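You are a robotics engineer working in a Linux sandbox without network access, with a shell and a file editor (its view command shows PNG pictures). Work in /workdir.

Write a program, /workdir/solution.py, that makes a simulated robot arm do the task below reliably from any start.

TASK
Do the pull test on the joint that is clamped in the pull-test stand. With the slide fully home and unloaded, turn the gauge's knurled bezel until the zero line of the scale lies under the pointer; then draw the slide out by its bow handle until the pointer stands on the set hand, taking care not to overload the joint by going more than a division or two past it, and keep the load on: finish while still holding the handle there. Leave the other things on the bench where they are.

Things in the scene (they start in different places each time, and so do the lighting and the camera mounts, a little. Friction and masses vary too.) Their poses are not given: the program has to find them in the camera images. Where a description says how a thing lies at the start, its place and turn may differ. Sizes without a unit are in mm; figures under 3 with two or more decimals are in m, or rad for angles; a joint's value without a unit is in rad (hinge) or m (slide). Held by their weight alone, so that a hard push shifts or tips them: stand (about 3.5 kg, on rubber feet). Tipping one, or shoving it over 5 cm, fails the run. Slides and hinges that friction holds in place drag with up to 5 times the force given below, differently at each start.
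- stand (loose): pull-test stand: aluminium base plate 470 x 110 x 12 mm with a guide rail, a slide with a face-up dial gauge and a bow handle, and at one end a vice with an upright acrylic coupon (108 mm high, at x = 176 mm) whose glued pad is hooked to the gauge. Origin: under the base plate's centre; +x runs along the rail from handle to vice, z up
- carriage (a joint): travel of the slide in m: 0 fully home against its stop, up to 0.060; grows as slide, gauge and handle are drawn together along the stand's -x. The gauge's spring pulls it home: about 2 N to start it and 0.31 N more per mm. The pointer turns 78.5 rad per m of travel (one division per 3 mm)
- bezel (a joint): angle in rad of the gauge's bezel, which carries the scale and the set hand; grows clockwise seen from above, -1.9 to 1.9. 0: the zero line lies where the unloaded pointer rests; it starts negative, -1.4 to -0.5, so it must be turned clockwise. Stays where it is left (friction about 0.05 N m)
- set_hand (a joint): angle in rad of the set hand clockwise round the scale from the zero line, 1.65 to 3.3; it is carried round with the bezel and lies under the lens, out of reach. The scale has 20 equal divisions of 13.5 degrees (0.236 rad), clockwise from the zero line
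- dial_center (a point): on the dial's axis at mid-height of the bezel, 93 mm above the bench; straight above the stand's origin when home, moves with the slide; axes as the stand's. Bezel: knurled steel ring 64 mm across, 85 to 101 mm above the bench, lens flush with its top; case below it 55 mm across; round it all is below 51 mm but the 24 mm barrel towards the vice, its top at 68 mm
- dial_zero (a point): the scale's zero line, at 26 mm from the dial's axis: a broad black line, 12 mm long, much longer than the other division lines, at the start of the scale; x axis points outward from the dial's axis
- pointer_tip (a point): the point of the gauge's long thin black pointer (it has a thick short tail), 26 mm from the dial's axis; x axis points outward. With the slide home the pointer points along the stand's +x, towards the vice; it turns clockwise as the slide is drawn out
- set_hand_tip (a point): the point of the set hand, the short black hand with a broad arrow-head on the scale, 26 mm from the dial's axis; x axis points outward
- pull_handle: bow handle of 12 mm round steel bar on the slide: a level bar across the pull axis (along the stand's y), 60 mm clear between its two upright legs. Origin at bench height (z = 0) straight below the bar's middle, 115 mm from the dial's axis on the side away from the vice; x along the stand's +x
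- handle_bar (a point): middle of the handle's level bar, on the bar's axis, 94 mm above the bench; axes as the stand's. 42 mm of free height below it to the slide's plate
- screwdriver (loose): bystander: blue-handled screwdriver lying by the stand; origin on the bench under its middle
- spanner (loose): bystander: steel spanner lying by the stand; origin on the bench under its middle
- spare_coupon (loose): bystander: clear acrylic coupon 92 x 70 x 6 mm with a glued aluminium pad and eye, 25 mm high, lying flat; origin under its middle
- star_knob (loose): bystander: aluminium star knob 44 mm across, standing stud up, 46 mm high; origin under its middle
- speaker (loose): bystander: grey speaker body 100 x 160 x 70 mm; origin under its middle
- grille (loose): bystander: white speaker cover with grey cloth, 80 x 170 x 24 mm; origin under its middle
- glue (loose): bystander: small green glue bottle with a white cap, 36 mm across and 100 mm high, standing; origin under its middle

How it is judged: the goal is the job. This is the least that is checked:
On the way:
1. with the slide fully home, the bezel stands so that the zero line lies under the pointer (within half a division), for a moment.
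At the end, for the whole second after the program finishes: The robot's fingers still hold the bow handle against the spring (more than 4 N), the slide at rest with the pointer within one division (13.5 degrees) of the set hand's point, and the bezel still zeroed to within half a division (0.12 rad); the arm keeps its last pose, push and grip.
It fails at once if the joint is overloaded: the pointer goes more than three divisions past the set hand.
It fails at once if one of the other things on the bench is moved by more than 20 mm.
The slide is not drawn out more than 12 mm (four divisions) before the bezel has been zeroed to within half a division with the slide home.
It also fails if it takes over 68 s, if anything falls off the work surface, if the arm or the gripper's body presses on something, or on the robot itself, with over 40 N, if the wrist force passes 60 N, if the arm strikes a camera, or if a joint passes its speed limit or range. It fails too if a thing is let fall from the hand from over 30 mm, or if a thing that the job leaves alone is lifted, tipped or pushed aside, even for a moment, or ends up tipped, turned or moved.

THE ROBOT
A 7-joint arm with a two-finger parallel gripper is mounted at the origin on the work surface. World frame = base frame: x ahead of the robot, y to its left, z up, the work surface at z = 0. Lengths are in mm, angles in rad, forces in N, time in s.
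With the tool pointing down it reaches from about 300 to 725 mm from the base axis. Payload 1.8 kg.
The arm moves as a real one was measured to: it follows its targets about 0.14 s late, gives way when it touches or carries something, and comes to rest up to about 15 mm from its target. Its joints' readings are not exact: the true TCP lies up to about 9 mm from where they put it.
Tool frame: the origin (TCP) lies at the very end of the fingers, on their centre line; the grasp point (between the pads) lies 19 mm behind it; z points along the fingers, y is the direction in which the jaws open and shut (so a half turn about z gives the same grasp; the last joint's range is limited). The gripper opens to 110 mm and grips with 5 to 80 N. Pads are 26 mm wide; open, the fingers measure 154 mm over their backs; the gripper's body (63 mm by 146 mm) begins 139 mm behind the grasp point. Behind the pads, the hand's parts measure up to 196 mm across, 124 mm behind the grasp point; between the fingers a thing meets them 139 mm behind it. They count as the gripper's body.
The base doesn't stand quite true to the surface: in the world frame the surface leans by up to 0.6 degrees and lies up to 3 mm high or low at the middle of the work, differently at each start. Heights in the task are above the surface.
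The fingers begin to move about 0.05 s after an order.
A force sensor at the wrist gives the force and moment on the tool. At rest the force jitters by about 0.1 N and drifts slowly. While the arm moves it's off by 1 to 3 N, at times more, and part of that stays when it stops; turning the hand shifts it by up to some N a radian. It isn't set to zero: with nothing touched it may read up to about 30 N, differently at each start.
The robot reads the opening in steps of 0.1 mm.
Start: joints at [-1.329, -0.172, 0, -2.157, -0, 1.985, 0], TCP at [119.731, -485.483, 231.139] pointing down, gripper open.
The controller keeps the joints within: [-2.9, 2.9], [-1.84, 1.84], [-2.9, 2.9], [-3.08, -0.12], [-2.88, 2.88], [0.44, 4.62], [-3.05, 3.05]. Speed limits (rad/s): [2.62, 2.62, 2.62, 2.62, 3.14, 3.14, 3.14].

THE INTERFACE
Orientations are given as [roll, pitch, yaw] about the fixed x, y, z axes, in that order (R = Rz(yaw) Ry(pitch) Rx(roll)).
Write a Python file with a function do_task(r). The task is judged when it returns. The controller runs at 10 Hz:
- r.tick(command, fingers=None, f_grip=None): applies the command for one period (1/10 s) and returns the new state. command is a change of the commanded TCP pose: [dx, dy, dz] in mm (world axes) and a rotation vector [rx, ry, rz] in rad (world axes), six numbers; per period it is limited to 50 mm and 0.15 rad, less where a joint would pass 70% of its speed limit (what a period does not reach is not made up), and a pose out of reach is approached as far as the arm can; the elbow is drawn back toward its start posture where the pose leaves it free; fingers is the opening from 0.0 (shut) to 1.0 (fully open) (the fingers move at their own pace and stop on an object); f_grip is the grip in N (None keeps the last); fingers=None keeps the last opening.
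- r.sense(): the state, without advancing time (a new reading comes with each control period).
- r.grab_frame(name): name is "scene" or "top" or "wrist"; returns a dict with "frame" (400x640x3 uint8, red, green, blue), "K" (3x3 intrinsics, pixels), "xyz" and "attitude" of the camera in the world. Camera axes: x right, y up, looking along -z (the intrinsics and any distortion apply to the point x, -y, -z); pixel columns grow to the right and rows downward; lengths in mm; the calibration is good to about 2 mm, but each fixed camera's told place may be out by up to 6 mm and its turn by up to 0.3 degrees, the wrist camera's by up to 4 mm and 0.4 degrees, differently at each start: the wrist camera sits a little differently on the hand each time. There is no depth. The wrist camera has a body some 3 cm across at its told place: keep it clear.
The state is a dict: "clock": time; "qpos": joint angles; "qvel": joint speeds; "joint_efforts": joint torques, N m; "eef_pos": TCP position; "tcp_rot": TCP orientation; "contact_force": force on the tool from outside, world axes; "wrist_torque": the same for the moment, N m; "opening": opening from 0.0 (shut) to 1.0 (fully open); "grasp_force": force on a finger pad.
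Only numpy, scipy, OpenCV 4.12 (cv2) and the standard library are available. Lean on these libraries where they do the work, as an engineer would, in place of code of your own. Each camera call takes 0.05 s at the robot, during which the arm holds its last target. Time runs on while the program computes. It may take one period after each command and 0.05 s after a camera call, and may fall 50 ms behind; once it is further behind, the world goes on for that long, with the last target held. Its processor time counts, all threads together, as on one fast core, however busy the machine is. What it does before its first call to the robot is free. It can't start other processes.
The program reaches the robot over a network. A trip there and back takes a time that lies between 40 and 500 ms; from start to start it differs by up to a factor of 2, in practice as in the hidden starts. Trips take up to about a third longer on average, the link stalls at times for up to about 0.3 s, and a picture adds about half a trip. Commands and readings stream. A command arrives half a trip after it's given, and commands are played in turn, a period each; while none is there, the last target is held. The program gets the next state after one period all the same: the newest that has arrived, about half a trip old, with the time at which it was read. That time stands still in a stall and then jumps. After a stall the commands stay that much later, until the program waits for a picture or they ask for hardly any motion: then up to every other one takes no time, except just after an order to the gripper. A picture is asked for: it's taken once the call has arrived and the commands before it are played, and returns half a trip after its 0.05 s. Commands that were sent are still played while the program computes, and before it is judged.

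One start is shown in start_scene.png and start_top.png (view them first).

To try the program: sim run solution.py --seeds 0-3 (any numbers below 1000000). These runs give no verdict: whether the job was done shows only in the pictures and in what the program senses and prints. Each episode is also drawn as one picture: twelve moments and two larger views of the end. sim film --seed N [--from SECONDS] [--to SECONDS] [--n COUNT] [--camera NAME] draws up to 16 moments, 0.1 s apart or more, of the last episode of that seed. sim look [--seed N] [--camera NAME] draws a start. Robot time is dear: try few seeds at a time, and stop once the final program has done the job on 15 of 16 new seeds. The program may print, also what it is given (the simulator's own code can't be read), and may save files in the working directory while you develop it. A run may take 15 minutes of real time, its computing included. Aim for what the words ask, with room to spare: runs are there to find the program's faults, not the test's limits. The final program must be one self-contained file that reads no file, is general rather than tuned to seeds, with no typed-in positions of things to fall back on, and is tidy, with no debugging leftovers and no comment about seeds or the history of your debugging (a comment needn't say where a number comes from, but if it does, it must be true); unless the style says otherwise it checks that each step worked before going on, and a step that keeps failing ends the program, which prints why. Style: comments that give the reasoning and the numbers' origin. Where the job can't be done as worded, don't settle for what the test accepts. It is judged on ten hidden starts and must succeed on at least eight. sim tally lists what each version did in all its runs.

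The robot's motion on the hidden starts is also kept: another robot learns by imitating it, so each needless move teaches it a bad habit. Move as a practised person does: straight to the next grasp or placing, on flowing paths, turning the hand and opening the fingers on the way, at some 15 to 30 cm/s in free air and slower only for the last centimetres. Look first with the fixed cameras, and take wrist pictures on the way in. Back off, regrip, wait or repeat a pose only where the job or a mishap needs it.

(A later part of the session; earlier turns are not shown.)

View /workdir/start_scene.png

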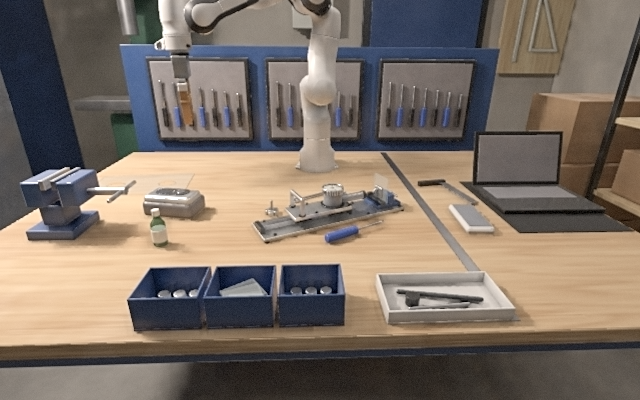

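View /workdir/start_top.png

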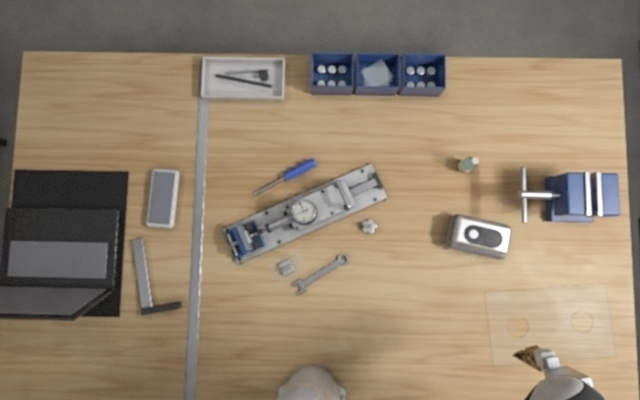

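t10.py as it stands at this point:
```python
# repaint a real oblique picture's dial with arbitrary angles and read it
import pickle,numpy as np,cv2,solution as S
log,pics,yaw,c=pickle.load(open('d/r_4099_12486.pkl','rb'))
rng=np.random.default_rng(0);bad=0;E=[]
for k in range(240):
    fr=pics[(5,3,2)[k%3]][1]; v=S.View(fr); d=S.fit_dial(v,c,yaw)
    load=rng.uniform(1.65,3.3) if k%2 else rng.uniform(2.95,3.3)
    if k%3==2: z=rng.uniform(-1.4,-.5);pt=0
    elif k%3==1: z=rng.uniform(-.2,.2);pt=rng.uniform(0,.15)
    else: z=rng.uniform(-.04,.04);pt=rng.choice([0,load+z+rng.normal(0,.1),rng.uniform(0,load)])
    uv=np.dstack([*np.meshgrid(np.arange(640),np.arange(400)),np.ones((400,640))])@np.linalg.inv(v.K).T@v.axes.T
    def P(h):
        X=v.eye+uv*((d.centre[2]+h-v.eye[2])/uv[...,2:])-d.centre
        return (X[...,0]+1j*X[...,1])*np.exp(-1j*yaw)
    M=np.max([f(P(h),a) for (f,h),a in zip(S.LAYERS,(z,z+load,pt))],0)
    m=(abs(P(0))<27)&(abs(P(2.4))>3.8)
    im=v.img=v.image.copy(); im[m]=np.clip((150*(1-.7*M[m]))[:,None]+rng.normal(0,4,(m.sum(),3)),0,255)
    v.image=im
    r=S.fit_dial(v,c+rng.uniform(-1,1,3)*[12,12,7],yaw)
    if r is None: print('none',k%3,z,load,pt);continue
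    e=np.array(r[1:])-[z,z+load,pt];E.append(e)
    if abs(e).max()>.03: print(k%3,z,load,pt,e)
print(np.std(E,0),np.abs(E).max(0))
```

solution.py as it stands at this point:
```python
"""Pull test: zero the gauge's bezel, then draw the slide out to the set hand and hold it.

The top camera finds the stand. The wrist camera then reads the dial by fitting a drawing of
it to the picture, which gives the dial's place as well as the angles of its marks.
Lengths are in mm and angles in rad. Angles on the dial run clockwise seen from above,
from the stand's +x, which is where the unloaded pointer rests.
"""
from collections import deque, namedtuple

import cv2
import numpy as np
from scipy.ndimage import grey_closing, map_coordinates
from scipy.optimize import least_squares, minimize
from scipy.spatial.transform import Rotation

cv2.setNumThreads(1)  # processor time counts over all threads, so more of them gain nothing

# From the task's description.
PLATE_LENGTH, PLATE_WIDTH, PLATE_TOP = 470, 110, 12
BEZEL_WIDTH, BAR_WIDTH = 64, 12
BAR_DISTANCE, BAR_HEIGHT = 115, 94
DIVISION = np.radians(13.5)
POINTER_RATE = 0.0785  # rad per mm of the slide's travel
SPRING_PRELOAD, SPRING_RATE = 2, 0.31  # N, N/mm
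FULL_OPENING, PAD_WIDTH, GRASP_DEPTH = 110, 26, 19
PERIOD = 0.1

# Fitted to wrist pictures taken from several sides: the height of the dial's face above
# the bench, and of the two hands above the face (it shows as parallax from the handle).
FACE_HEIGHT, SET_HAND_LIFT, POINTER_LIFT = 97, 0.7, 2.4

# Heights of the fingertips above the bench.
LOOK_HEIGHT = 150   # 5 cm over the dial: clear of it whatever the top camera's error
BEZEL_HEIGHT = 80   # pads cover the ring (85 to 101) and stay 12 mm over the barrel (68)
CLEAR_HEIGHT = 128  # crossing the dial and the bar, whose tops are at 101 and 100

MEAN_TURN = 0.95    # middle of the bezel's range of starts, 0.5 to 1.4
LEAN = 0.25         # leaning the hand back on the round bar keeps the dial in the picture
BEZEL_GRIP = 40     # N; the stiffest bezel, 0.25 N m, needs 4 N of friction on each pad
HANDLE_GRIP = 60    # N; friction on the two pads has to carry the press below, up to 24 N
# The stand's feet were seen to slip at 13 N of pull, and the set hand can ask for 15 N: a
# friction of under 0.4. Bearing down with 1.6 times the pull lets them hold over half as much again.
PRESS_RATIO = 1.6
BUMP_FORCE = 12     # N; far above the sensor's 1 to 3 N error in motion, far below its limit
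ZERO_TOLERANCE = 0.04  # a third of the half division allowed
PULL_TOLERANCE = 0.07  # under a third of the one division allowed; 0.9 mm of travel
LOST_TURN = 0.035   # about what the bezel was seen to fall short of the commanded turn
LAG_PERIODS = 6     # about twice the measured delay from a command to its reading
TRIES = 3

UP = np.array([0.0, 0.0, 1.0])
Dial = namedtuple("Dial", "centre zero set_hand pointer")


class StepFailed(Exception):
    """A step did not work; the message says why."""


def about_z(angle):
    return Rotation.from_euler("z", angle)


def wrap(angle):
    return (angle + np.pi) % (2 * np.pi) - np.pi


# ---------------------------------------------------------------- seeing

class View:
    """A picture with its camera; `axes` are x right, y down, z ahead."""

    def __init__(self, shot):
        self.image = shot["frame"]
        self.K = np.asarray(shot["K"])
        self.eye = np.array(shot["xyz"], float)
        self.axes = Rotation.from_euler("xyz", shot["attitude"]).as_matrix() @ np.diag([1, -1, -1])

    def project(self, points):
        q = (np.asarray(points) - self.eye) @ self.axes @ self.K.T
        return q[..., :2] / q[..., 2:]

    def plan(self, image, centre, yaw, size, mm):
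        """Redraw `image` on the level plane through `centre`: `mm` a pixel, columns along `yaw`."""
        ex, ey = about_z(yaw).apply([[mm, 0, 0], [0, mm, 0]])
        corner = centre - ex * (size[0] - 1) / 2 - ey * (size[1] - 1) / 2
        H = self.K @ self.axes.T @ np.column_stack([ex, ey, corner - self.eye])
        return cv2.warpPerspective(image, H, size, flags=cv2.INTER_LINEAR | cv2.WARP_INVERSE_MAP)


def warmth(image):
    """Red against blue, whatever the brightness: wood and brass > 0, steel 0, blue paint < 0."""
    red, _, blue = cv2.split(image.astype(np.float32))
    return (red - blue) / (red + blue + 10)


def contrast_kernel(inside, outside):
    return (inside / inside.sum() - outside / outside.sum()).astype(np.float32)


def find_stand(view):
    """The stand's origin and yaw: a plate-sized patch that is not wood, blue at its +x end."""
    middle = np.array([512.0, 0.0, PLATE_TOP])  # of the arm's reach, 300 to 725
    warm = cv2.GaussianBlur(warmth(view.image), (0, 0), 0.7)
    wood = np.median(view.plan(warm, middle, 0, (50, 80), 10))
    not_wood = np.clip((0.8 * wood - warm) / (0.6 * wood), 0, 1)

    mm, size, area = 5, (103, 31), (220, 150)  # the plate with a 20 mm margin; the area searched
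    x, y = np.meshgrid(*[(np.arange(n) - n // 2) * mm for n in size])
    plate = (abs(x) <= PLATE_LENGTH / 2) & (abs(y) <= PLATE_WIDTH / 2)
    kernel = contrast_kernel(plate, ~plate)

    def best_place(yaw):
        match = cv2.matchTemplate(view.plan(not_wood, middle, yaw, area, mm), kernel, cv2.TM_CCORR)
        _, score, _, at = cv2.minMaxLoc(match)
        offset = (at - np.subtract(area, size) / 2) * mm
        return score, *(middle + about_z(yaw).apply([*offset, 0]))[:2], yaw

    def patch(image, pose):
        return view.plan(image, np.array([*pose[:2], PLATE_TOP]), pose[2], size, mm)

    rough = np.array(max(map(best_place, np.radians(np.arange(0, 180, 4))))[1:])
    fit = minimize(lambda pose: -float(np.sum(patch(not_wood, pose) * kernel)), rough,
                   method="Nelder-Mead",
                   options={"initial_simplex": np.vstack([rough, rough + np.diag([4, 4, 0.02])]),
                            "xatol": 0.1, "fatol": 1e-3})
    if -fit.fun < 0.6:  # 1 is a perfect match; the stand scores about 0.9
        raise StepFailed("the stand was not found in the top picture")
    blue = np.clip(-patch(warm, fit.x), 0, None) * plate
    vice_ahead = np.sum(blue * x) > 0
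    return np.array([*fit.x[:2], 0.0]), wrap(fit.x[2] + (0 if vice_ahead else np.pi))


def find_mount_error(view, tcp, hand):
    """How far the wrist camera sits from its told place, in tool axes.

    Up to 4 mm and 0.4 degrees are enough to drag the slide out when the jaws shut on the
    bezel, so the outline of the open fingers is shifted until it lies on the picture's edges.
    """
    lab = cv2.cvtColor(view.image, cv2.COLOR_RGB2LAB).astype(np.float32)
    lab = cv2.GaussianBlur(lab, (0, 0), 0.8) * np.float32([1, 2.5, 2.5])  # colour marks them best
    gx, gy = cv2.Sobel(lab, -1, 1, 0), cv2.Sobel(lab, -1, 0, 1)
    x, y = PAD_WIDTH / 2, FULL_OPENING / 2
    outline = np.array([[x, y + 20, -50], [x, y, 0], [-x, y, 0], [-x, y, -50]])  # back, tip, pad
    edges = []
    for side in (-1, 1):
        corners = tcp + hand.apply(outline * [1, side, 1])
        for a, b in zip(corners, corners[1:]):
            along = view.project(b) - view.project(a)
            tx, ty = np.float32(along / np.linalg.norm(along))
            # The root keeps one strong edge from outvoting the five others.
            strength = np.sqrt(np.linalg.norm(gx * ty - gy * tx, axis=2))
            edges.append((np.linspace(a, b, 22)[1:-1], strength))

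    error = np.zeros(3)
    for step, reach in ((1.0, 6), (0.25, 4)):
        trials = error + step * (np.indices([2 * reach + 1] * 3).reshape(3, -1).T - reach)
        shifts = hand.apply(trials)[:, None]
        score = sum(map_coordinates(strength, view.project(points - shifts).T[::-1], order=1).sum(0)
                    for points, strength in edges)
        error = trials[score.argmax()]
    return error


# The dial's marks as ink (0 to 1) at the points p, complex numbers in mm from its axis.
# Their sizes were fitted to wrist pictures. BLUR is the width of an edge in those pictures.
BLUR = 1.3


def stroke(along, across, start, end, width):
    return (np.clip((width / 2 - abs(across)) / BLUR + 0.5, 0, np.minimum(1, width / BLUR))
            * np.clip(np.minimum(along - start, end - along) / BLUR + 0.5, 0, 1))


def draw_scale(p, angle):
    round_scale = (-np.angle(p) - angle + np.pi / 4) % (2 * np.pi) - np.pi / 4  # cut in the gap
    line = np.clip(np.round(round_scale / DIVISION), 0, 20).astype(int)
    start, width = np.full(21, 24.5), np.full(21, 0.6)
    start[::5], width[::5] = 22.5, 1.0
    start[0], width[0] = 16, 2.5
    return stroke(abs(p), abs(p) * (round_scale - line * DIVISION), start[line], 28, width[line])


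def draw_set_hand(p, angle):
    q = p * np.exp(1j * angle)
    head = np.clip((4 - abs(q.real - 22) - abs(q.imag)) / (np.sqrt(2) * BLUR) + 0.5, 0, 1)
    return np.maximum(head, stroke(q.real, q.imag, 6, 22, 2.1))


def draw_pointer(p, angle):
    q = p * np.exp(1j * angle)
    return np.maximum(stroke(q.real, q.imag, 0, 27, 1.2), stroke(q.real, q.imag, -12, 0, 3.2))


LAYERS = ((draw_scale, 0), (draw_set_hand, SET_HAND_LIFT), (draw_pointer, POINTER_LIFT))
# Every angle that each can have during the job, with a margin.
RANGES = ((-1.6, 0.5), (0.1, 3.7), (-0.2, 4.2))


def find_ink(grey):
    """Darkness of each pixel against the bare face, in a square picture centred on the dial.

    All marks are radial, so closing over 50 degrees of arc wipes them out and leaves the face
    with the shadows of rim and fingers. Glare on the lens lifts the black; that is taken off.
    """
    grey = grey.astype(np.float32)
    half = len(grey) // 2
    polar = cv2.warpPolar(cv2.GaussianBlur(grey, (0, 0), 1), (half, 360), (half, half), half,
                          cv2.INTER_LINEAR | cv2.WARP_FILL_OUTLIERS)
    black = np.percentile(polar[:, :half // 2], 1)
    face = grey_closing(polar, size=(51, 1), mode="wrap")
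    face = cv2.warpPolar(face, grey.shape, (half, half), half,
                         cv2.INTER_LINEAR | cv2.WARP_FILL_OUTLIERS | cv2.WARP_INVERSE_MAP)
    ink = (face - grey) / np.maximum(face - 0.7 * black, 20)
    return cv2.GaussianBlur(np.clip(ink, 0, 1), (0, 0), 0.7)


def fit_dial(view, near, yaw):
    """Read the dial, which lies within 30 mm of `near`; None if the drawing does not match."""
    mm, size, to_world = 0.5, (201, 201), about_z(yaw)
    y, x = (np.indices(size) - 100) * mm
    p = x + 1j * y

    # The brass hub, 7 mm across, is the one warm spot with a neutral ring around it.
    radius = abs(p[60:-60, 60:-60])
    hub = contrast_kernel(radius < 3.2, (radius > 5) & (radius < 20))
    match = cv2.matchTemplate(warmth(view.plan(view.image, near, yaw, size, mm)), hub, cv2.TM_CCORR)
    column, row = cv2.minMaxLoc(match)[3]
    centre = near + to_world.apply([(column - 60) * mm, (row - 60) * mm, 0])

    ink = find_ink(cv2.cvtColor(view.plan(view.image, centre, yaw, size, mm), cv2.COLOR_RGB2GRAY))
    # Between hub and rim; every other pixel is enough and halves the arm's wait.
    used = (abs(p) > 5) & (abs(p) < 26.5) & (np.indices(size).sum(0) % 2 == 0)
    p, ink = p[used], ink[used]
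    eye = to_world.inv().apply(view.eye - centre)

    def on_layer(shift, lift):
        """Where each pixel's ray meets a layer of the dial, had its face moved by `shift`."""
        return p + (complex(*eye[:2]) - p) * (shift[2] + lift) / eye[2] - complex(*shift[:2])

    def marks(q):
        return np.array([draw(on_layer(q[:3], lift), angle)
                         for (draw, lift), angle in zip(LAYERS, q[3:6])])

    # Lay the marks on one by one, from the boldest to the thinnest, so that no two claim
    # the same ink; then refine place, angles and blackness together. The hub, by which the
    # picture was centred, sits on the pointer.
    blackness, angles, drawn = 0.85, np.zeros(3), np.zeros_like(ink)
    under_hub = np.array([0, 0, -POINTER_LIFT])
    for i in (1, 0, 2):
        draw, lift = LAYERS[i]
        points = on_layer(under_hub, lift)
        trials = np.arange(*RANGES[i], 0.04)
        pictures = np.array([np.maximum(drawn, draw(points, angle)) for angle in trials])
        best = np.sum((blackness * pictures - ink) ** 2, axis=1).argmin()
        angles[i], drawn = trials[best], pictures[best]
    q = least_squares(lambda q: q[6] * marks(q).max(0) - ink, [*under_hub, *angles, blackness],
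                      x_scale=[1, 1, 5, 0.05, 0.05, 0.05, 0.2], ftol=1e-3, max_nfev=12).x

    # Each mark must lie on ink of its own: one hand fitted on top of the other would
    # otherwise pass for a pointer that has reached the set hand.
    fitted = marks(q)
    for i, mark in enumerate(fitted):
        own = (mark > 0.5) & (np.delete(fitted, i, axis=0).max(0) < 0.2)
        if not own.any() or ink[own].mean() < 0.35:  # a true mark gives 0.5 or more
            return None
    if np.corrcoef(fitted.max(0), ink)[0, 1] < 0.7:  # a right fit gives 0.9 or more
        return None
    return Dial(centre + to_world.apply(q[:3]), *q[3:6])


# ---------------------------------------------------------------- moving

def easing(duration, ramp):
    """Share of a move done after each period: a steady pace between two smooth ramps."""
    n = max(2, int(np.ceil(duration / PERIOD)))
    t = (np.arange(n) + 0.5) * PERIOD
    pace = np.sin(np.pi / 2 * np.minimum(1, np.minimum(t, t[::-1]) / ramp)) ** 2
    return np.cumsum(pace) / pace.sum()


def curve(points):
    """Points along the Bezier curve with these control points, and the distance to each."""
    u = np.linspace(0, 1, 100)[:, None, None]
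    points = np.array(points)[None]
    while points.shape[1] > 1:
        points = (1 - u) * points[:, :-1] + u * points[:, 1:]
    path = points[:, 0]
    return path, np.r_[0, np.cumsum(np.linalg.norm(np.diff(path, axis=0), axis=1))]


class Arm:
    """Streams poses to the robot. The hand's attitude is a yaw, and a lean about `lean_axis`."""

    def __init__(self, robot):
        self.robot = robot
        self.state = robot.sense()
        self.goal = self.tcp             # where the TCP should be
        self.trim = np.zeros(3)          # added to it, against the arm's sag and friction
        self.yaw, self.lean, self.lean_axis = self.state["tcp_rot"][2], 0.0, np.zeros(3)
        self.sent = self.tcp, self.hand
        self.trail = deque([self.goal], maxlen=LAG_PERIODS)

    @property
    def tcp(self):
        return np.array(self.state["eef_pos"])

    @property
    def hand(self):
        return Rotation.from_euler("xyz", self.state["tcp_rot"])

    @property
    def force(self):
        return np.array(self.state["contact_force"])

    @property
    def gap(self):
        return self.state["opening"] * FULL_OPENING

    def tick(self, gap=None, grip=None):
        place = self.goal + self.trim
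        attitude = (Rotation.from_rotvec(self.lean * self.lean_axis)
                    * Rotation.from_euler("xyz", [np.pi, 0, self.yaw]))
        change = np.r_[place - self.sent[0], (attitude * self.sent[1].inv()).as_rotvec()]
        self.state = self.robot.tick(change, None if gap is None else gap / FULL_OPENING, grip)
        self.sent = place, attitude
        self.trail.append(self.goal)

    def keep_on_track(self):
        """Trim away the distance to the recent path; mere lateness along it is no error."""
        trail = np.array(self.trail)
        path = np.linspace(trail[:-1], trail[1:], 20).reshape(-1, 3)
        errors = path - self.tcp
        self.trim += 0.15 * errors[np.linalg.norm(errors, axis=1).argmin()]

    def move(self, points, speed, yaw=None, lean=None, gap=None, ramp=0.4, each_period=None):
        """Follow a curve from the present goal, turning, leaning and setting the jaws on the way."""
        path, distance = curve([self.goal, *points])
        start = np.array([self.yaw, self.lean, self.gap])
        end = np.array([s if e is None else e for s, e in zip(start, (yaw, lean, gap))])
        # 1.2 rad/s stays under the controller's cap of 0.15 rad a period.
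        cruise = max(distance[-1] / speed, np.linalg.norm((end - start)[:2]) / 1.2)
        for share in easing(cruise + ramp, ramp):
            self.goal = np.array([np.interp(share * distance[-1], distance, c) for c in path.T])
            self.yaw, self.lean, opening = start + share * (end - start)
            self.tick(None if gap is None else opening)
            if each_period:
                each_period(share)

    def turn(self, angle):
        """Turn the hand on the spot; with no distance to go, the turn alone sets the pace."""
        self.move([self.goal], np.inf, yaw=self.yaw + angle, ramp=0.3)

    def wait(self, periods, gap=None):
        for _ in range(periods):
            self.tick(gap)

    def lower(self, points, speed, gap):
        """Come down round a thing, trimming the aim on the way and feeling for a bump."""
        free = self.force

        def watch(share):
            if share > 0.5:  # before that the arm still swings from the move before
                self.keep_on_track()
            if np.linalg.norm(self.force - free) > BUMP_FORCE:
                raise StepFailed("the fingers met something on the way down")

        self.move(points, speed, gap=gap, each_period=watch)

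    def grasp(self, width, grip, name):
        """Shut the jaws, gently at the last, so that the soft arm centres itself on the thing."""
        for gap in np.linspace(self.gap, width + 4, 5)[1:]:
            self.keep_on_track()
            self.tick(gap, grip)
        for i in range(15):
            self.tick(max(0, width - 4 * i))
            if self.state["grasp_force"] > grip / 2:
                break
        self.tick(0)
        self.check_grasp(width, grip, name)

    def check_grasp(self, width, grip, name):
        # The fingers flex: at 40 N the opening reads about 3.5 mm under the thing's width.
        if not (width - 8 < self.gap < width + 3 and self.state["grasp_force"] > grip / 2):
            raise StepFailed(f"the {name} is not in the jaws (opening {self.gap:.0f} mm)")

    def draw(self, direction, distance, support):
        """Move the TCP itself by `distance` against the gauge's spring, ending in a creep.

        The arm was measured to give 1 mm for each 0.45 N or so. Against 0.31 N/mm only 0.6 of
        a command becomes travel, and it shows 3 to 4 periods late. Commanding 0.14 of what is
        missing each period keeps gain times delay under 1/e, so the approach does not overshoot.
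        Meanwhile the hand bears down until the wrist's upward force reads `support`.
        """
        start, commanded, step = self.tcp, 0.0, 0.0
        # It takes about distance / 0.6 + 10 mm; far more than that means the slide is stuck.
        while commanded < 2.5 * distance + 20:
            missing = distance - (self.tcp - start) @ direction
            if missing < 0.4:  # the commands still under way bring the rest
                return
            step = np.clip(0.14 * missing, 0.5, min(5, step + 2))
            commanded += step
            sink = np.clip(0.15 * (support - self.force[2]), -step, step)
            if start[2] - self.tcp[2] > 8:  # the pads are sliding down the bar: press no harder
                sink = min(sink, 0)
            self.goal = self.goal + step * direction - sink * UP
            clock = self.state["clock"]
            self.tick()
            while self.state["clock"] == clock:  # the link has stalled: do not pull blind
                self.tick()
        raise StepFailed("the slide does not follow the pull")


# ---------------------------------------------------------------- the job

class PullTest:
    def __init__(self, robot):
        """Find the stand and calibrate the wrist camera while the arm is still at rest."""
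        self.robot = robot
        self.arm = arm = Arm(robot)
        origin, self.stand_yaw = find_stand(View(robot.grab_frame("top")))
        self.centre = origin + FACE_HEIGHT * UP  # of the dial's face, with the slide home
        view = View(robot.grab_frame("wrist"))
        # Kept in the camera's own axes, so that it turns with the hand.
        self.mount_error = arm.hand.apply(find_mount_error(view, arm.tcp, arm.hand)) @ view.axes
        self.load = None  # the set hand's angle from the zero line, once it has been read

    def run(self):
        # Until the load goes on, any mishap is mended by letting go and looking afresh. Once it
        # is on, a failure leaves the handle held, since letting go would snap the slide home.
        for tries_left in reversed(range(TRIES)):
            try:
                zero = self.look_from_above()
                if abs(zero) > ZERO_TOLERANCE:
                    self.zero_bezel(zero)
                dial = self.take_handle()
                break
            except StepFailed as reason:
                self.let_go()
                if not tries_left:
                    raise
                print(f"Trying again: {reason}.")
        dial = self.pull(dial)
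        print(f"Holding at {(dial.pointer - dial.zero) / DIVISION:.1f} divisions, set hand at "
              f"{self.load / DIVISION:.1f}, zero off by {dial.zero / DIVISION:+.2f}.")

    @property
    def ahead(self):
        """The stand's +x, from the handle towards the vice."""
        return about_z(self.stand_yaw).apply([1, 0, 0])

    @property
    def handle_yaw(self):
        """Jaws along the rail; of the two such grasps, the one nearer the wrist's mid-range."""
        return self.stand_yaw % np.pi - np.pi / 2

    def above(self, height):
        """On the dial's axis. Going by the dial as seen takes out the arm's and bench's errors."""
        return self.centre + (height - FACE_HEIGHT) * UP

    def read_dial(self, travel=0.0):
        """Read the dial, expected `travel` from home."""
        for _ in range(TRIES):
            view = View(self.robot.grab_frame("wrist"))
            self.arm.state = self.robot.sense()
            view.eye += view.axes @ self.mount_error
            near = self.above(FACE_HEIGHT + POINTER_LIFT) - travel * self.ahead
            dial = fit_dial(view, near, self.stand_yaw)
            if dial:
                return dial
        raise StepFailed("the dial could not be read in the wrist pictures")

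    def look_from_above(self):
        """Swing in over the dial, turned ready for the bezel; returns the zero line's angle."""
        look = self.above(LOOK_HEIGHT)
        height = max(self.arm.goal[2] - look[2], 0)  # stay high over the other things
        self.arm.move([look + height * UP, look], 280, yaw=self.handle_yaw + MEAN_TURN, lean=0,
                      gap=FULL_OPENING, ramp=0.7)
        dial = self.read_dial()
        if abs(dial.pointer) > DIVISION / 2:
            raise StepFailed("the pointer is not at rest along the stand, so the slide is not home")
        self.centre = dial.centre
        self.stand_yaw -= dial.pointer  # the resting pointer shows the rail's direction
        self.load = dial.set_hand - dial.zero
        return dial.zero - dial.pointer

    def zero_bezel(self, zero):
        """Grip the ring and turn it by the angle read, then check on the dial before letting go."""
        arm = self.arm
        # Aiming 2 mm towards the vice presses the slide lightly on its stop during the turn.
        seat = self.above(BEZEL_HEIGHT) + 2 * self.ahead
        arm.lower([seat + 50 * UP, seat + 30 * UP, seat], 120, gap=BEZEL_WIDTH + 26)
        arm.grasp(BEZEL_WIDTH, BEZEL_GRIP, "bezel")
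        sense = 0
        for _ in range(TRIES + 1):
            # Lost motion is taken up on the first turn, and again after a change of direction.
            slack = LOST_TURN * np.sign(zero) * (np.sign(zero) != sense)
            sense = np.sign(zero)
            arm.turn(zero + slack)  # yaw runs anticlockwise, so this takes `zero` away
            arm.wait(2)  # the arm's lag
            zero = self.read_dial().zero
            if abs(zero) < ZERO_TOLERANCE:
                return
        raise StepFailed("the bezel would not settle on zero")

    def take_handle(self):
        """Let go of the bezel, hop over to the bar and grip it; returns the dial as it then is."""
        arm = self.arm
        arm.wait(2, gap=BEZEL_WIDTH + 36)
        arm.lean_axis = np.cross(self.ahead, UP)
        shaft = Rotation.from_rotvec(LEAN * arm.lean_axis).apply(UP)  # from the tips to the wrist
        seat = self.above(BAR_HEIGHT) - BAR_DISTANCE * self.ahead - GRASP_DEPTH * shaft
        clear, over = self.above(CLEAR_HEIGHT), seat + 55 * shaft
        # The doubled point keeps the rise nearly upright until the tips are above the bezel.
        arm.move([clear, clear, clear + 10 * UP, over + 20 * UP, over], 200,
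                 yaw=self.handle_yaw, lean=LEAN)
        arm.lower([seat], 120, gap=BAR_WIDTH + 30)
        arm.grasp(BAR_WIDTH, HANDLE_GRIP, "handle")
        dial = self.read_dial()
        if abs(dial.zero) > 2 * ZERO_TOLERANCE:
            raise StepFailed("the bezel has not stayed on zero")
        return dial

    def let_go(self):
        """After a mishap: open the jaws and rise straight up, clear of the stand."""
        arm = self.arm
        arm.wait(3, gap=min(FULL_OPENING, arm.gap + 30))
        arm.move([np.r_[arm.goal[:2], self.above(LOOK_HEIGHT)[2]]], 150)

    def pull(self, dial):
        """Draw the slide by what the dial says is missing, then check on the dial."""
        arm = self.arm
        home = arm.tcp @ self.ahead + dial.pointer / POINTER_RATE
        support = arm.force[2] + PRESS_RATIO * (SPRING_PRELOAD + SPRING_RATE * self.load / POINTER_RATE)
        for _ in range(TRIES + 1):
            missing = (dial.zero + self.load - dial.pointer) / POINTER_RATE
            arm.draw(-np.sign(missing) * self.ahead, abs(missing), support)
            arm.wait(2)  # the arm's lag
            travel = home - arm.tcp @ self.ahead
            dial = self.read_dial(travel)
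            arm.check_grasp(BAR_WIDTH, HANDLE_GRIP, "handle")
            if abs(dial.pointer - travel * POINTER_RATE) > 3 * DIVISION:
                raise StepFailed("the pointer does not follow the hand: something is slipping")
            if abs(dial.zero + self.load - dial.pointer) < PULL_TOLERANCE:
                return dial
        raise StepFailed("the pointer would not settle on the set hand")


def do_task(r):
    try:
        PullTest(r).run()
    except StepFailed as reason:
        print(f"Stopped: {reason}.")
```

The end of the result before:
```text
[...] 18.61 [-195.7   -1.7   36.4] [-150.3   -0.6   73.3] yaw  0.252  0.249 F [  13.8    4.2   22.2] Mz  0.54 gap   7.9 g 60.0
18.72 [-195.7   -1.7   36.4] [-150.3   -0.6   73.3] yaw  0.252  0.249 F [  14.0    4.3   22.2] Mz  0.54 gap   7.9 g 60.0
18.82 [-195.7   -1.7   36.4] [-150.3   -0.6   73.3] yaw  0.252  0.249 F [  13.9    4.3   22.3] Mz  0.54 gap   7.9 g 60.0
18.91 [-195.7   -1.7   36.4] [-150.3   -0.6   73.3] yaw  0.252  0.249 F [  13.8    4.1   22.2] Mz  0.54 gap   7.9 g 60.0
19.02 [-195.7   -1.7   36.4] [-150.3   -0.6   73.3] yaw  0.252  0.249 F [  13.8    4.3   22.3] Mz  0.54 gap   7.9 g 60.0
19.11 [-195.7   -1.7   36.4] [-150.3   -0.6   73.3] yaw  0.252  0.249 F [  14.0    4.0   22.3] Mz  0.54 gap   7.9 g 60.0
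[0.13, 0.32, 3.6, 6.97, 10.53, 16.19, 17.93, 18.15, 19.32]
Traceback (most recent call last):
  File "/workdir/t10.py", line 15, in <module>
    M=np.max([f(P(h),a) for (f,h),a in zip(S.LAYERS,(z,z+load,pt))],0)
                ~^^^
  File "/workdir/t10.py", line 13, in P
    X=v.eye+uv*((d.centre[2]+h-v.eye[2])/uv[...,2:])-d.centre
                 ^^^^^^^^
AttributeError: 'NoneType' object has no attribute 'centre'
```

```bash
cd /workdir; python3 - <<'E'
s=open('solution.py').read()
def rep(a,b):
    global s
    assert a in s,a
    s=s.replace(a,b)
rep('''            if missing < 0.4:  # the commands still under way bring the rest
''','''            # The commands still under way and the hand's flex were seen to bring 1 mm more.
            if missing < min(1.2, 0.6 * distance):
''')
rep("np.clip(0.14 * missing, 0.5,","np.clip(0.16 * missing, 0.7,")
rep("Commanding 0.14","Commanding 0.16")
rep("only 0.6 of\n        a command becomes travel, and it shows 3 to 4 periods late.","at most 0.6 of\n        a command becomes travel, and it shows about 3.5 periods late.")
rep("PULL_TOLERANCE = 0.07  # under a third of the one division allowed; 0.9 mm of travel","PULL_TOLERANCE = 0.08  # a third of the one division allowed; 1 mm of travel")
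rep('''        # It takes about distance / 0.6 + 10 mm; far more than that means the slide is stuck.
        while commanded < 2.5 * distance + 20:''','''        # A pull was seen to take up to 2.3 times its length; far more means the slide is stuck.
        while commanded < 2.8 * distance + 20:''')
rep('''        support = arm.force[2] + PRESS_RATIO * (SPRING_PRELOAD + SPRING_RATE * self.load / POINTER_RATE)
''','''        full_pull = SPRING_PRELOAD + SPRING_RATE * self.load / POINTER_RATE
        support = arm.force[2] + PRESS_RATIO * full_pull  # the sensor has an offset
''')
rep('''# friction of under 0.4. Bearing down with 1.6 times the pull lets them hold over half as much again.''','''# friction of under 0.4. Bearing down with 1.6 times that pull adds 24 N to its weight of 34 N.''')
open('solution.py','w').write(s)
E
sed -i 's/(5,3,2)/(4,3,2)/' t10.py; python3 t10.py; awk 'length>100' solution.py; cat solution.py
```

```text
[0.00090616 0.00101202 0.00182028] [0.00401158 0.00339445 0.01243251]
        """Follow a curve from the present goal, turning, leaning and setting the jaws on the way."""
"""Pull test: zero the gauge's bezel, then draw the slide out to the set hand and hold it.

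The top camera finds the stand. The wrist camera then reads the dial by fitting a drawing of
it to the picture, which gives the dial's place as well as the angles of its marks.
Lengths are in mm and angles in rad. Angles on the dial run clockwise seen from above,
from the stand's +x, which is where the unloaded pointer rests.
"""
from collections import deque, namedtuple

import cv2
import numpy as np
from scipy.ndimage import grey_closing, map_coordinates
from scipy.optimize import least_squares, minimize
from scipy.spatial.transform import Rotation

cv2.setNumThreads(1)  # processor time counts over all threads, so more of them gain nothing

# From the task's description.
PLATE_LENGTH, PLATE_WIDTH, PLATE_TOP = 470, 110, 12
BEZEL_WIDTH, BAR_WIDTH = 64, 12
BAR_DISTANCE, BAR_HEIGHT = 115, 94
DIVISION = np.radians(13.5)
POINTER_RATE = 0.0785  # rad per mm of the slide's travel
SPRING_PRELOAD, SPRING_RATE = 2, 0.31  # N, N/mm
FULL_OPENING, PAD_WIDTH, GRASP_DEPTH = 110, 26, 19
PERIOD = 0.1

# Fitted to wrist pictures taken from several sides: the height of the dial's face above
# the bench, and of the two hands above the face (it shows as parallax from the handle).
FACE_HEIGHT, SET_HAND_LIFT, POINTER_LIFT = 97, 0.7, 2.4

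# Heights of the fingertips above the bench.
LOOK_HEIGHT = 150   # 5 cm over the dial: clear of it whatever the top camera's error
BEZEL_HEIGHT = 80   # pads cover the ring (85 to 101) and stay 12 mm over the barrel (68)
CLEAR_HEIGHT = 128  # crossing the dial and the bar, whose tops are at 101 and 100

MEAN_TURN = 0.95    # middle of the bezel's range of starts, 0.5 to 1.4
LEAN = 0.25         # leaning the hand back on the round bar keeps the dial in the picture
BEZEL_GRIP = 40     # N; the stiffest bezel, 0.25 N m, needs 4 N of friction on each pad
HANDLE_GRIP = 60    # N; friction on the two pads has to carry the press below, up to 24 N
# The stand's feet were seen to slip at 13 N of pull, and the set hand can ask for 15 N: a
# friction of under 0.4. Bearing down with 1.6 times that pull adds 24 N to its weight of 34 N.
PRESS_RATIO = 1.6
BUMP_FORCE = 12     # N; far above the sensor's 1 to 3 N error in motion, far below its limit
ZERO_TOLERANCE = 0.04  # a third of the half division allowed
PULL_TOLERANCE = 0.08  # a third of the one division allowed; 1 mm of travel
LOST_TURN = 0.035   # about what the bezel was seen to fall short of the commanded turn
LAG_PERIODS = 6     # about twice the measured delay from a command to its reading
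TRIES = 3

UP = np.array([0.0, 0.0, 1.0])
Dial = namedtuple("Dial", "centre zero set_hand pointer")


class StepFailed(Exception):
    """A step did not work; the message says why."""


def about_z(angle):
    return Rotation.from_euler("z", angle)


def wrap(angle):
    return (angle + np.pi) % (2 * np.pi) - np.pi


# ---------------------------------------------------------------- seeing

class View:
    """A picture with its camera; `axes` are x right, y down, z ahead."""

    def __init__(self, shot):
        self.image = shot["frame"]
        self.K = np.asarray(shot["K"])
        self.eye = np.array(shot["xyz"], float)
        self.axes = Rotation.from_euler("xyz", shot["attitude"]).as_matrix() @ np.diag([1, -1, -1])

    def project(self, points):
        q = (np.asarray(points) - self.eye) @ self.axes @ self.K.T
        return q[..., :2] / q[..., 2:]

    def plan(self, image, centre, yaw, size, mm):
        """Redraw `image` on the level plane through `centre`: `mm` a pixel, columns along `yaw`."""
        ex, ey = about_z(yaw).apply([[mm, 0, 0], [0, mm, 0]])
        corner = centre - ex * (size[0] - 1) / 2 - ey * (size[1] - 1) / 2
        H = self.K @ self.axes.T @ np.column_stack([ex, ey, corner - self.eye])
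        return cv2.warpPerspective(image, H, size, flags=cv2.INTER_LINEAR | cv2.WARP_INVERSE_MAP)


def warmth(image):
    """Red against blue, whatever the brightness: wood and brass > 0, steel 0, blue paint < 0."""
    red, _, blue = cv2.split(image.astype(np.float32))
    return (red - blue) / (red + blue + 10)


def contrast_kernel(inside, outside):
    return (inside / inside.sum() - outside / outside.sum()).astype(np.float32)


def find_stand(view):
    """The stand's origin and yaw: a plate-sized patch that is not wood, blue at its +x end."""
    middle = np.array([512.0, 0.0, PLATE_TOP])  # of the arm's reach, 300 to 725
    warm = cv2.GaussianBlur(warmth(view.image), (0, 0), 0.7)
    wood = np.median(view.plan(warm, middle, 0, (50, 80), 10))
    not_wood = np.clip((0.8 * wood - warm) / (0.6 * wood), 0, 1)

    mm, size, area = 5, (103, 31), (220, 150)  # the plate with a 20 mm margin; the area searched
    x, y = np.meshgrid(*[(np.arange(n) - n // 2) * mm for n in size])
    plate = (abs(x) <= PLATE_LENGTH / 2) & (abs(y) <= PLATE_WIDTH / 2)
    kernel = contrast_kernel(plate, ~plate)

    def best_place(yaw):
        match = cv2.matchTemplate(view.plan(not_wood, middle, yaw, area, mm), kernel, cv2.TM_CCORR)
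        _, score, _, at = cv2.minMaxLoc(match)
        offset = (at - np.subtract(area, size) / 2) * mm
        return score, *(middle + about_z(yaw).apply([*offset, 0]))[:2], yaw

    def patch(image, pose):
        return view.plan(image, np.array([*pose[:2], PLATE_TOP]), pose[2], size, mm)

    rough = np.array(max(map(best_place, np.radians(np.arange(0, 180, 4))))[1:])
    fit = minimize(lambda pose: -float(np.sum(patch(not_wood, pose) * kernel)), rough,
                   method="Nelder-Mead",
                   options={"initial_simplex": np.vstack([rough, rough + np.diag([4, 4, 0.02])]),
                            "xatol": 0.1, "fatol": 1e-3})
    if -fit.fun < 0.6:  # 1 is a perfect match; the stand scores about 0.9
        raise StepFailed("the stand was not found in the top picture")
    blue = np.clip(-patch(warm, fit.x), 0, None) * plate
    vice_ahead = np.sum(blue * x) > 0
    return np.array([*fit.x[:2], 0.0]), wrap(fit.x[2] + (0 if vice_ahead else np.pi))


def find_mount_error(view, tcp, hand):
    """How far the wrist camera sits from its told place, in tool axes.

    Up to 4 mm and 0.4 degrees are enough to drag the slide out when the jaws shut on the
    bezel, so the outline of the open fingers is shifted until it lies on the picture's edges.
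    """
    lab = cv2.cvtColor(view.image, cv2.COLOR_RGB2LAB).astype(np.float32)
    lab = cv2.GaussianBlur(lab, (0, 0), 0.8) * np.float32([1, 2.5, 2.5])  # colour marks them best
    gx, gy = cv2.Sobel(lab, -1, 1, 0), cv2.Sobel(lab, -1, 0, 1)
    x, y = PAD_WIDTH / 2, FULL_OPENING / 2
    outline = np.array([[x, y + 20, -50], [x, y, 0], [-x, y, 0], [-x, y, -50]])  # back, tip, pad
    edges = []
    for side in (-1, 1):
        corners = tcp + hand.apply(outline * [1, side, 1])
        for a, b in zip(corners, corners[1:]):
            along = view.project(b) - view.project(a)
            tx, ty = np.float32(along / np.linalg.norm(along))
            # The root keeps one strong edge from outvoting the five others.
            strength = np.sqrt(np.linalg.norm(gx * ty - gy * tx, axis=2))
            edges.append((np.linspace(a, b, 22)[1:-1], strength))

    error = np.zeros(3)
    for step, reach in ((1.0, 6), (0.25, 4)):
        trials = error + step * (np.indices([2 * reach + 1] * 3).reshape(3, -1).T - reach)
        shifts = hand.apply(trials)[:, None]
        score = sum(map_coordinates(strength, view.project(points - shifts).T[::-1], order=1).sum(0)
                    for points, strength in edges)
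        error = trials[score.argmax()]
    return error


# The dial's marks as ink (0 to 1) at the points p, complex numbers in mm from its axis.
# Their sizes were fitted to wrist pictures. BLUR is the width of an edge in those pictures.
BLUR = 1.3


def stroke(along, across, start, end, width):
    return (np.clip((width / 2 - abs(across)) / BLUR + 0.5, 0, np.minimum(1, width / BLUR))
            * np.clip(np.minimum(along - start, end - along) / BLUR + 0.5, 0, 1))


def draw_scale(p, angle):
    round_scale = (-np.angle(p) - angle + np.pi / 4) % (2 * np.pi) - np.pi / 4  # cut in the gap
    line = np.clip(np.round(round_scale / DIVISION), 0, 20).astype(int)
    start, width = np.full(21, 24.5), np.full(21, 0.6)
    start[::5], width[::5] = 22.5, 1.0
    start[0], width[0] = 16, 2.5
    return stroke(abs(p), abs(p) * (round_scale - line * DIVISION), start[line], 28, width[line])


def draw_set_hand(p, angle):
    q = p * np.exp(1j * angle)
    head = np.clip((4 - abs(q.real - 22) - abs(q.imag)) / (np.sqrt(2) * BLUR) + 0.5, 0, 1)
    return np.maximum(head, stroke(q.real, q.imag, 6, 22, 2.1))


def draw_pointer(p, angle):
    q = p * np.exp(1j * angle)
    return np.maximum(stroke(q.real, q.imag, 0, 27, 1.2), stroke(q.real, q.imag, -12, 0, 3.2))


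LAYERS = ((draw_scale, 0), (draw_set_hand, SET_HAND_LIFT), (draw_pointer, POINTER_LIFT))
# Every angle that each can have during the job, with a margin.
RANGES = ((-1.6, 0.5), (0.1, 3.7), (-0.2, 4.2))


def find_ink(grey):
    """Darkness of each pixel against the bare face, in a square picture centred on the dial.

    All marks are radial, so closing over 50 degrees of arc wipes them out and leaves the face
    with the shadows of rim and fingers. Glare on the lens lifts the black; that is taken off.
    """
    grey = grey.astype(np.float32)
    half = len(grey) // 2
    polar = cv2.warpPolar(cv2.GaussianBlur(grey, (0, 0), 1), (half, 360), (half, half), half,
                          cv2.INTER_LINEAR | cv2.WARP_FILL_OUTLIERS)
    black = np.percentile(polar[:, :half // 2], 1)
    face = grey_closing(polar, size=(51, 1), mode="wrap")
    face = cv2.warpPolar(face, grey.shape, (half, half), half,
                         cv2.INTER_LINEAR | cv2.WARP_FILL_OUTLIERS | cv2.WARP_INVERSE_MAP)
    ink = (face - grey) / np.maximum(face - 0.7 * black, 20)
    return cv2.GaussianBlur(np.clip(ink, 0, 1), (0, 0), 0.7)


def fit_dial(view, near, yaw):
    """Read the dial, which lies within 30 mm of `near`; None if the drawing does not match."""
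    mm, size, to_world = 0.5, (201, 201), about_z(yaw)
    y, x = (np.indices(size) - 100) * mm
    p = x + 1j * y

    # The brass hub, 7 mm across, is the one warm spot with a neutral ring around it.
    radius = abs(p[60:-60, 60:-60])
    hub = contrast_kernel(radius < 3.2, (radius > 5) & (radius < 20))
    match = cv2.matchTemplate(warmth(view.plan(view.image, near, yaw, size, mm)), hub, cv2.TM_CCORR)
    column, row = cv2.minMaxLoc(match)[3]
    centre = near + to_world.apply([(column - 60) * mm, (row - 60) * mm, 0])

    ink = find_ink(cv2.cvtColor(view.plan(view.image, centre, yaw, size, mm), cv2.COLOR_RGB2GRAY))
    # Between hub and rim; every other pixel is enough and halves the arm's wait.
    used = (abs(p) > 5) & (abs(p) < 26.5) & (np.indices(size).sum(0) % 2 == 0)
    p, ink = p[used], ink[used]
    eye = to_world.inv().apply(view.eye - centre)

    def on_layer(shift, lift):
        """Where each pixel's ray meets a layer of the dial, had its face moved by `shift`."""
        return p + (complex(*eye[:2]) - p) * (shift[2] + lift) / eye[2] - complex(*shift[:2])

    def marks(q):
        return np.array([draw(on_layer(q[:3], lift), angle)
                         for (draw, lift), angle in zip(LAYERS, q[3:6])])

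    # Lay the marks on one by one, from the boldest to the thinnest, so that no two claim
    # the same ink; then refine place, angles and blackness together. The hub, by which the
    # picture was centred, sits on the pointer.
    blackness, angles, drawn = 0.85, np.zeros(3), np.zeros_like(ink)
    under_hub = np.array([0, 0, -POINTER_LIFT])
    for i in (1, 0, 2):
        draw, lift = LAYERS[i]
        points = on_layer(under_hub, lift)
        trials = np.arange(*RANGES[i], 0.04)
        pictures = np.array([np.maximum(drawn, draw(points, angle)) for angle in trials])
        best = np.sum((blackness * pictures - ink) ** 2, axis=1).argmin()
        angles[i], drawn = trials[best], pictures[best]
    q = least_squares(lambda q: q[6] * marks(q).max(0) - ink, [*under_hub, *angles, blackness],
                      x_scale=[1, 1, 5, 0.05, 0.05, 0.05, 0.2], ftol=1e-3, max_nfev=12).x

    # Each mark must lie on ink of its own: one hand fitted on top of the other would
    # otherwise pass for a pointer that has reached the set hand.
    fitted = marks(q)
    for i, mark in enumerate(fitted):
        own = (mark > 0.5) & (np.delete(fitted, i, axis=0).max(0) < 0.2)
        if not own.any() or ink[own].mean() < 0.35:  # a true mark gives 0.5 or more
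            return None
    if np.corrcoef(fitted.max(0), ink)[0, 1] < 0.7:  # a right fit gives 0.9 or more
        return None
    return Dial(centre + to_world.apply(q[:3]), *q[3:6])


# ---------------------------------------------------------------- moving

def easing(duration, ramp):
    """Share of a move done after each period: a steady pace between two smooth ramps."""
    n = max(2, int(np.ceil(duration / PERIOD)))
    t = (np.arange(n) + 0.5) * PERIOD
    pace = np.sin(np.pi / 2 * np.minimum(1, np.minimum(t, t[::-1]) / ramp)) ** 2
    return np.cumsum(pace) / pace.sum()


def curve(points):
    """Points along the Bezier curve with these control points, and the distance to each."""
    u = np.linspace(0, 1, 100)[:, None, None]
    points = np.array(points)[None]
    while points.shape[1] > 1:
        points = (1 - u) * points[:, :-1] + u * points[:, 1:]
    path = points[:, 0]
    return path, np.r_[0, np.cumsum(np.linalg.norm(np.diff(path, axis=0), axis=1))]


class Arm:
    """Streams poses to the robot. The hand's attitude is a yaw, and a lean about `lean_axis`."""

    def __init__(self, robot):
        self.robot = robot
        self.state = robot.sense()
        self.goal = self.tcp             # where the TCP should be
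        self.trim = np.zeros(3)          # added to it, against the arm's sag and friction
        self.yaw, self.lean, self.lean_axis = self.state["tcp_rot"][2], 0.0, np.zeros(3)
        self.sent = self.tcp, self.hand
        self.trail = deque([self.goal], maxlen=LAG_PERIODS)

    @property
    def tcp(self):
        return np.array(self.state["eef_pos"])

    @property
    def hand(self):
        return Rotation.from_euler("xyz", self.state["tcp_rot"])

    @property
    def force(self):
        return np.array(self.state["contact_force"])

    @property
    def gap(self):
        return self.state["opening"] * FULL_OPENING

    def tick(self, gap=None, grip=None):
        place = self.goal + self.trim
        attitude = (Rotation.from_rotvec(self.lean * self.lean_axis)
                    * Rotation.from_euler("xyz", [np.pi, 0, self.yaw]))
        change = np.r_[place - self.sent[0], (attitude * self.sent[1].inv()).as_rotvec()]
        self.state = self.robot.tick(change, None if gap is None else gap / FULL_OPENING, grip)
        self.sent = place, attitude
        self.trail.append(self.goal)

    def keep_on_track(self):
        """Trim away the distance to the recent path; mere lateness along it is no error."""
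        trail = np.array(self.trail)
        path = np.linspace(trail[:-1], trail[1:], 20).reshape(-1, 3)
        errors = path - self.tcp
        self.trim += 0.15 * errors[np.linalg.norm(errors, axis=1).argmin()]

    def move(self, points, speed, yaw=None, lean=None, gap=None, ramp=0.4, each_period=None):
        """Follow a curve from the present goal, turning, leaning and setting the jaws on the way."""
        path, distance = curve([self.goal, *points])
        start = np.array([self.yaw, self.lean, self.gap])
        end = np.array([s if e is None else e for s, e in zip(start, (yaw, lean, gap))])
        # 1.2 rad/s stays under the controller's cap of 0.15 rad a period.
        cruise = max(distance[-1] / speed, np.linalg.norm((end - start)[:2]) / 1.2)
        for share in easing(cruise + ramp, ramp):
            self.goal = np.array([np.interp(share * distance[-1], distance, c) for c in path.T])
            self.yaw, self.lean, opening = start + share * (end - start)
            self.tick(None if gap is None else opening)
            if each_period:
                each_period(share)

    def turn(self, angle):
        """Turn the hand on the spot; with no distance to go, the turn alone sets the pace."""
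        self.move([self.goal], np.inf, yaw=self.yaw + angle, ramp=0.3)

    def wait(self, periods, gap=None):
        for _ in range(periods):
            self.tick(gap)

    def lower(self, points, speed, gap):
        """Come down round a thing, trimming the aim on the way and feeling for a bump."""
        free = self.force

        def watch(share):
            if share > 0.5:  # before that the arm still swings from the move before
                self.keep_on_track()
            if np.linalg.norm(self.force - free) > BUMP_FORCE:
                raise StepFailed("the fingers met something on the way down")

        self.move(points, speed, gap=gap, each_period=watch)

    def grasp(self, width, grip, name):
        """Shut the jaws, gently at the last, so that the soft arm centres itself on the thing."""
        for gap in np.linspace(self.gap, width + 4, 5)[1:]:
            self.keep_on_track()
            self.tick(gap, grip)
        for i in range(15):
            self.tick(max(0, width - 4 * i))
            if self.state["grasp_force"] > grip / 2:
                break
        self.tick(0)
        self.check_grasp(width, grip, name)

    def check_grasp(self, width, grip, name):
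        # The fingers flex: at 40 N the opening reads about 3.5 mm under the thing's width.
        if not (width - 8 < self.gap < width + 3 and self.state["grasp_force"] > grip / 2):
            raise StepFailed(f"the {name} is not in the jaws (opening {self.gap:.0f} mm)")

    def draw(self, direction, distance, support):
        """Move the TCP itself by `distance` against the gauge's spring, ending in a creep.

        The arm was measured to give 1 mm for each 0.45 N or so. Against 0.31 N/mm at most 0.6 of
        a command becomes travel, and it shows about 3.5 periods late. Commanding 0.16 of what is
        missing each period keeps gain times delay under 1/e, so the approach does not overshoot.
        Meanwhile the hand bears down until the wrist's upward force reads `support`.
        """
        start, commanded, step = self.tcp, 0.0, 0.0
        # A pull was seen to take up to 2.3 times its length; far more means the slide is stuck.
        while commanded < 2.8 * distance + 20:
            missing = distance - (self.tcp - start) @ direction
            # The commands still under way and the hand's flex were seen to bring 1 mm more.
            if missing < min(1.2, 0.6 * distance):
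                return
            step = np.clip(0.16 * missing, 0.7, min(5, step + 2))
            commanded += step
            sink = np.clip(0.15 * (support - self.force[2]), -step, step)
            if start[2] - self.tcp[2] > 8:  # the pads are sliding down the bar: press no harder
                sink = min(sink, 0)
            self.goal = self.goal + step * direction - sink * UP
            clock = self.state["clock"]
            self.tick()
            while self.state["clock"] == clock:  # the link has stalled: do not pull blind
                self.tick()
        raise StepFailed("the slide does not follow the pull")


# ---------------------------------------------------------------- the job

class PullTest:
    def __init__(self, robot):
        """Find the stand and calibrate the wrist camera while the arm is still at rest."""
        self.robot = robot
        self.arm = arm = Arm(robot)
        origin, self.stand_yaw = find_stand(View(robot.grab_frame("top")))
        self.centre = origin + FACE_HEIGHT * UP  # of the dial's face, with the slide home
        view = View(robot.grab_frame("wrist"))
        # Kept in the camera's own axes, so that it turns with the hand.
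        self.mount_error = arm.hand.apply(find_mount_error(view, arm.tcp, arm.hand)) @ view.axes
        self.load = None  # the set hand's angle from the zero line, once it has been read

    def run(self):
        # Until the load goes on, any mishap is mended by letting go and looking afresh. Once it
        # is on, a failure leaves the handle held, since letting go would snap the slide home.
        for tries_left in reversed(range(TRIES)):
            try:
                zero = self.look_from_above()
                if abs(zero) > ZERO_TOLERANCE:
                    self.zero_bezel(zero)
                dial = self.take_handle()
                break
            except StepFailed as reason:
                self.let_go()
                if not tries_left:
                    raise
                print(f"Trying again: {reason}.")
        dial = self.pull(dial)
        print(f"Holding at {(dial.pointer - dial.zero) / DIVISION:.1f} divisions, set hand at "
              f"{self.load / DIVISION:.1f}, zero off by {dial.zero / DIVISION:+.2f}.")

    @property
    def ahead(self):
        """The stand's +x, from the handle towards the vice."""
        return about_z(self.stand_yaw).apply([1, 0, 0])

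    @property
    def handle_yaw(self):
        """Jaws along the rail; of the two such grasps, the one nearer the wrist's mid-range."""
        return self.stand_yaw % np.pi - np.pi / 2

    def above(self, height):
        """On the dial's axis. Going by the dial as seen takes out the arm's and bench's errors."""
        return self.centre + (height - FACE_HEIGHT) * UP

    def read_dial(self, travel=0.0):
        """Read the dial, expected `travel` from home."""
        for _ in range(TRIES):
            view = View(self.robot.grab_frame("wrist"))
            self.arm.state = self.robot.sense()
            view.eye += view.axes @ self.mount_error
            near = self.above(FACE_HEIGHT + POINTER_LIFT) - travel * self.ahead
            dial = fit_dial(view, near, self.stand_yaw)
            if dial:
                return dial
        raise StepFailed("the dial could not be read in the wrist pictures")

    def look_from_above(self):
        """Swing in over the dial, turned ready for the bezel; returns the zero line's angle."""
        look = self.above(LOOK_HEIGHT)
        height = max(self.arm.goal[2] - look[2], 0)  # stay high over the other things
        self.arm.move([look + height * UP, look], 280, yaw=self.handle_yaw + MEAN_TURN, lean=0,
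                      gap=FULL_OPENING, ramp=0.7)
        dial = self.read_dial()
        if abs(dial.pointer) > DIVISION / 2:
            raise StepFailed("the pointer is not at rest along the stand, so the slide is not home")
        self.centre = dial.centre
        self.stand_yaw -= dial.pointer  # the resting pointer shows the rail's direction
        self.load = dial.set_hand - dial.zero
        return dial.zero - dial.pointer

    def zero_bezel(self, zero):
        """Grip the ring and turn it by the angle read, then check on the dial before letting go."""
        arm = self.arm
        # Aiming 2 mm towards the vice presses the slide lightly on its stop during the turn.
        seat = self.above(BEZEL_HEIGHT) + 2 * self.ahead
        arm.lower([seat + 50 * UP, seat + 30 * UP, seat], 120, gap=BEZEL_WIDTH + 26)
        arm.grasp(BEZEL_WIDTH, BEZEL_GRIP, "bezel")
        sense = 0
        for _ in range(TRIES + 1):
            # Lost motion is taken up on the first turn, and again after a change of direction.
            slack = LOST_TURN * np.sign(zero) * (np.sign(zero) != sense)
            sense = np.sign(zero)
            arm.turn(zero + slack)  # yaw runs anticlockwise, so this takes `zero` away
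            arm.wait(2)  # the arm's lag
            zero = self.read_dial().zero
            if abs(zero) < ZERO_TOLERANCE:
                return
        raise StepFailed("the bezel would not settle on zero")

    def take_handle(self):
        """Let go of the bezel, hop over to the bar and grip it; returns the dial as it then is."""
        arm = self.arm
        arm.wait(2, gap=BEZEL_WIDTH + 36)
        arm.lean_axis = np.cross(self.ahead, UP)
        shaft = Rotation.from_rotvec(LEAN * arm.lean_axis).apply(UP)  # from the tips to the wrist
        seat = self.above(BAR_HEIGHT) - BAR_DISTANCE * self.ahead - GRASP_DEPTH * shaft
        clear, over = self.above(CLEAR_HEIGHT), seat + 55 * shaft
        # The doubled point keeps the rise nearly upright until the tips are above the bezel.
        arm.move([clear, clear, clear + 10 * UP, over + 20 * UP, over], 200,
                 yaw=self.handle_yaw, lean=LEAN)
        arm.lower([seat], 120, gap=BAR_WIDTH + 30)
        arm.grasp(BAR_WIDTH, HANDLE_GRIP, "handle")
        dial = self.read_dial()
        if abs(dial.zero) > 2 * ZERO_TOLERANCE:
            raise StepFailed("the bezel has not stayed on zero")
        return dial

    def let_go(self):
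        """After a mishap: open the jaws and rise straight up, clear of the stand."""
        arm = self.arm
        arm.wait(3, gap=min(FULL_OPENING, arm.gap + 30))
        arm.move([np.r_[arm.goal[:2], self.above(LOOK_HEIGHT)[2]]], 150)

    def pull(self, dial):
        """Draw the slide by what the dial says is missing, then check on the dial."""
        arm = self.arm
        home = arm.tcp @ self.ahead + dial.pointer / POINTER_RATE
        full_pull = SPRING_PRELOAD + SPRING_RATE * self.load / POINTER_RATE
        support = arm.force[2] + PRESS_RATIO * full_pull  # the sensor has an offset
        for _ in range(TRIES + 1):
            missing = (dial.zero + self.load - dial.pointer) / POINTER_RATE
            arm.draw(-np.sign(missing) * self.ahead, abs(missing), support)
            arm.wait(2)  # the arm's lag
            travel = home - arm.tcp @ self.ahead
            dial = self.read_dial(travel)
            arm.check_grasp(BAR_WIDTH, HANDLE_GRIP, "handle")
            if abs(dial.pointer - travel * POINTER_RATE) > 3 * DIVISION:
                raise StepFailed("the pointer does not follow the hand: something is slipping")
            if abs(dial.zero + self.load - dial.pointer) < PULL_TOLERANCE:
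                return dial
        raise StepFailed("the pointer would not settle on the set hand")


def do_task(r):
    try:
        PullTest(r).run()
    except StepFailed as reason:
        print(f"Stopped: {reason}.")
```

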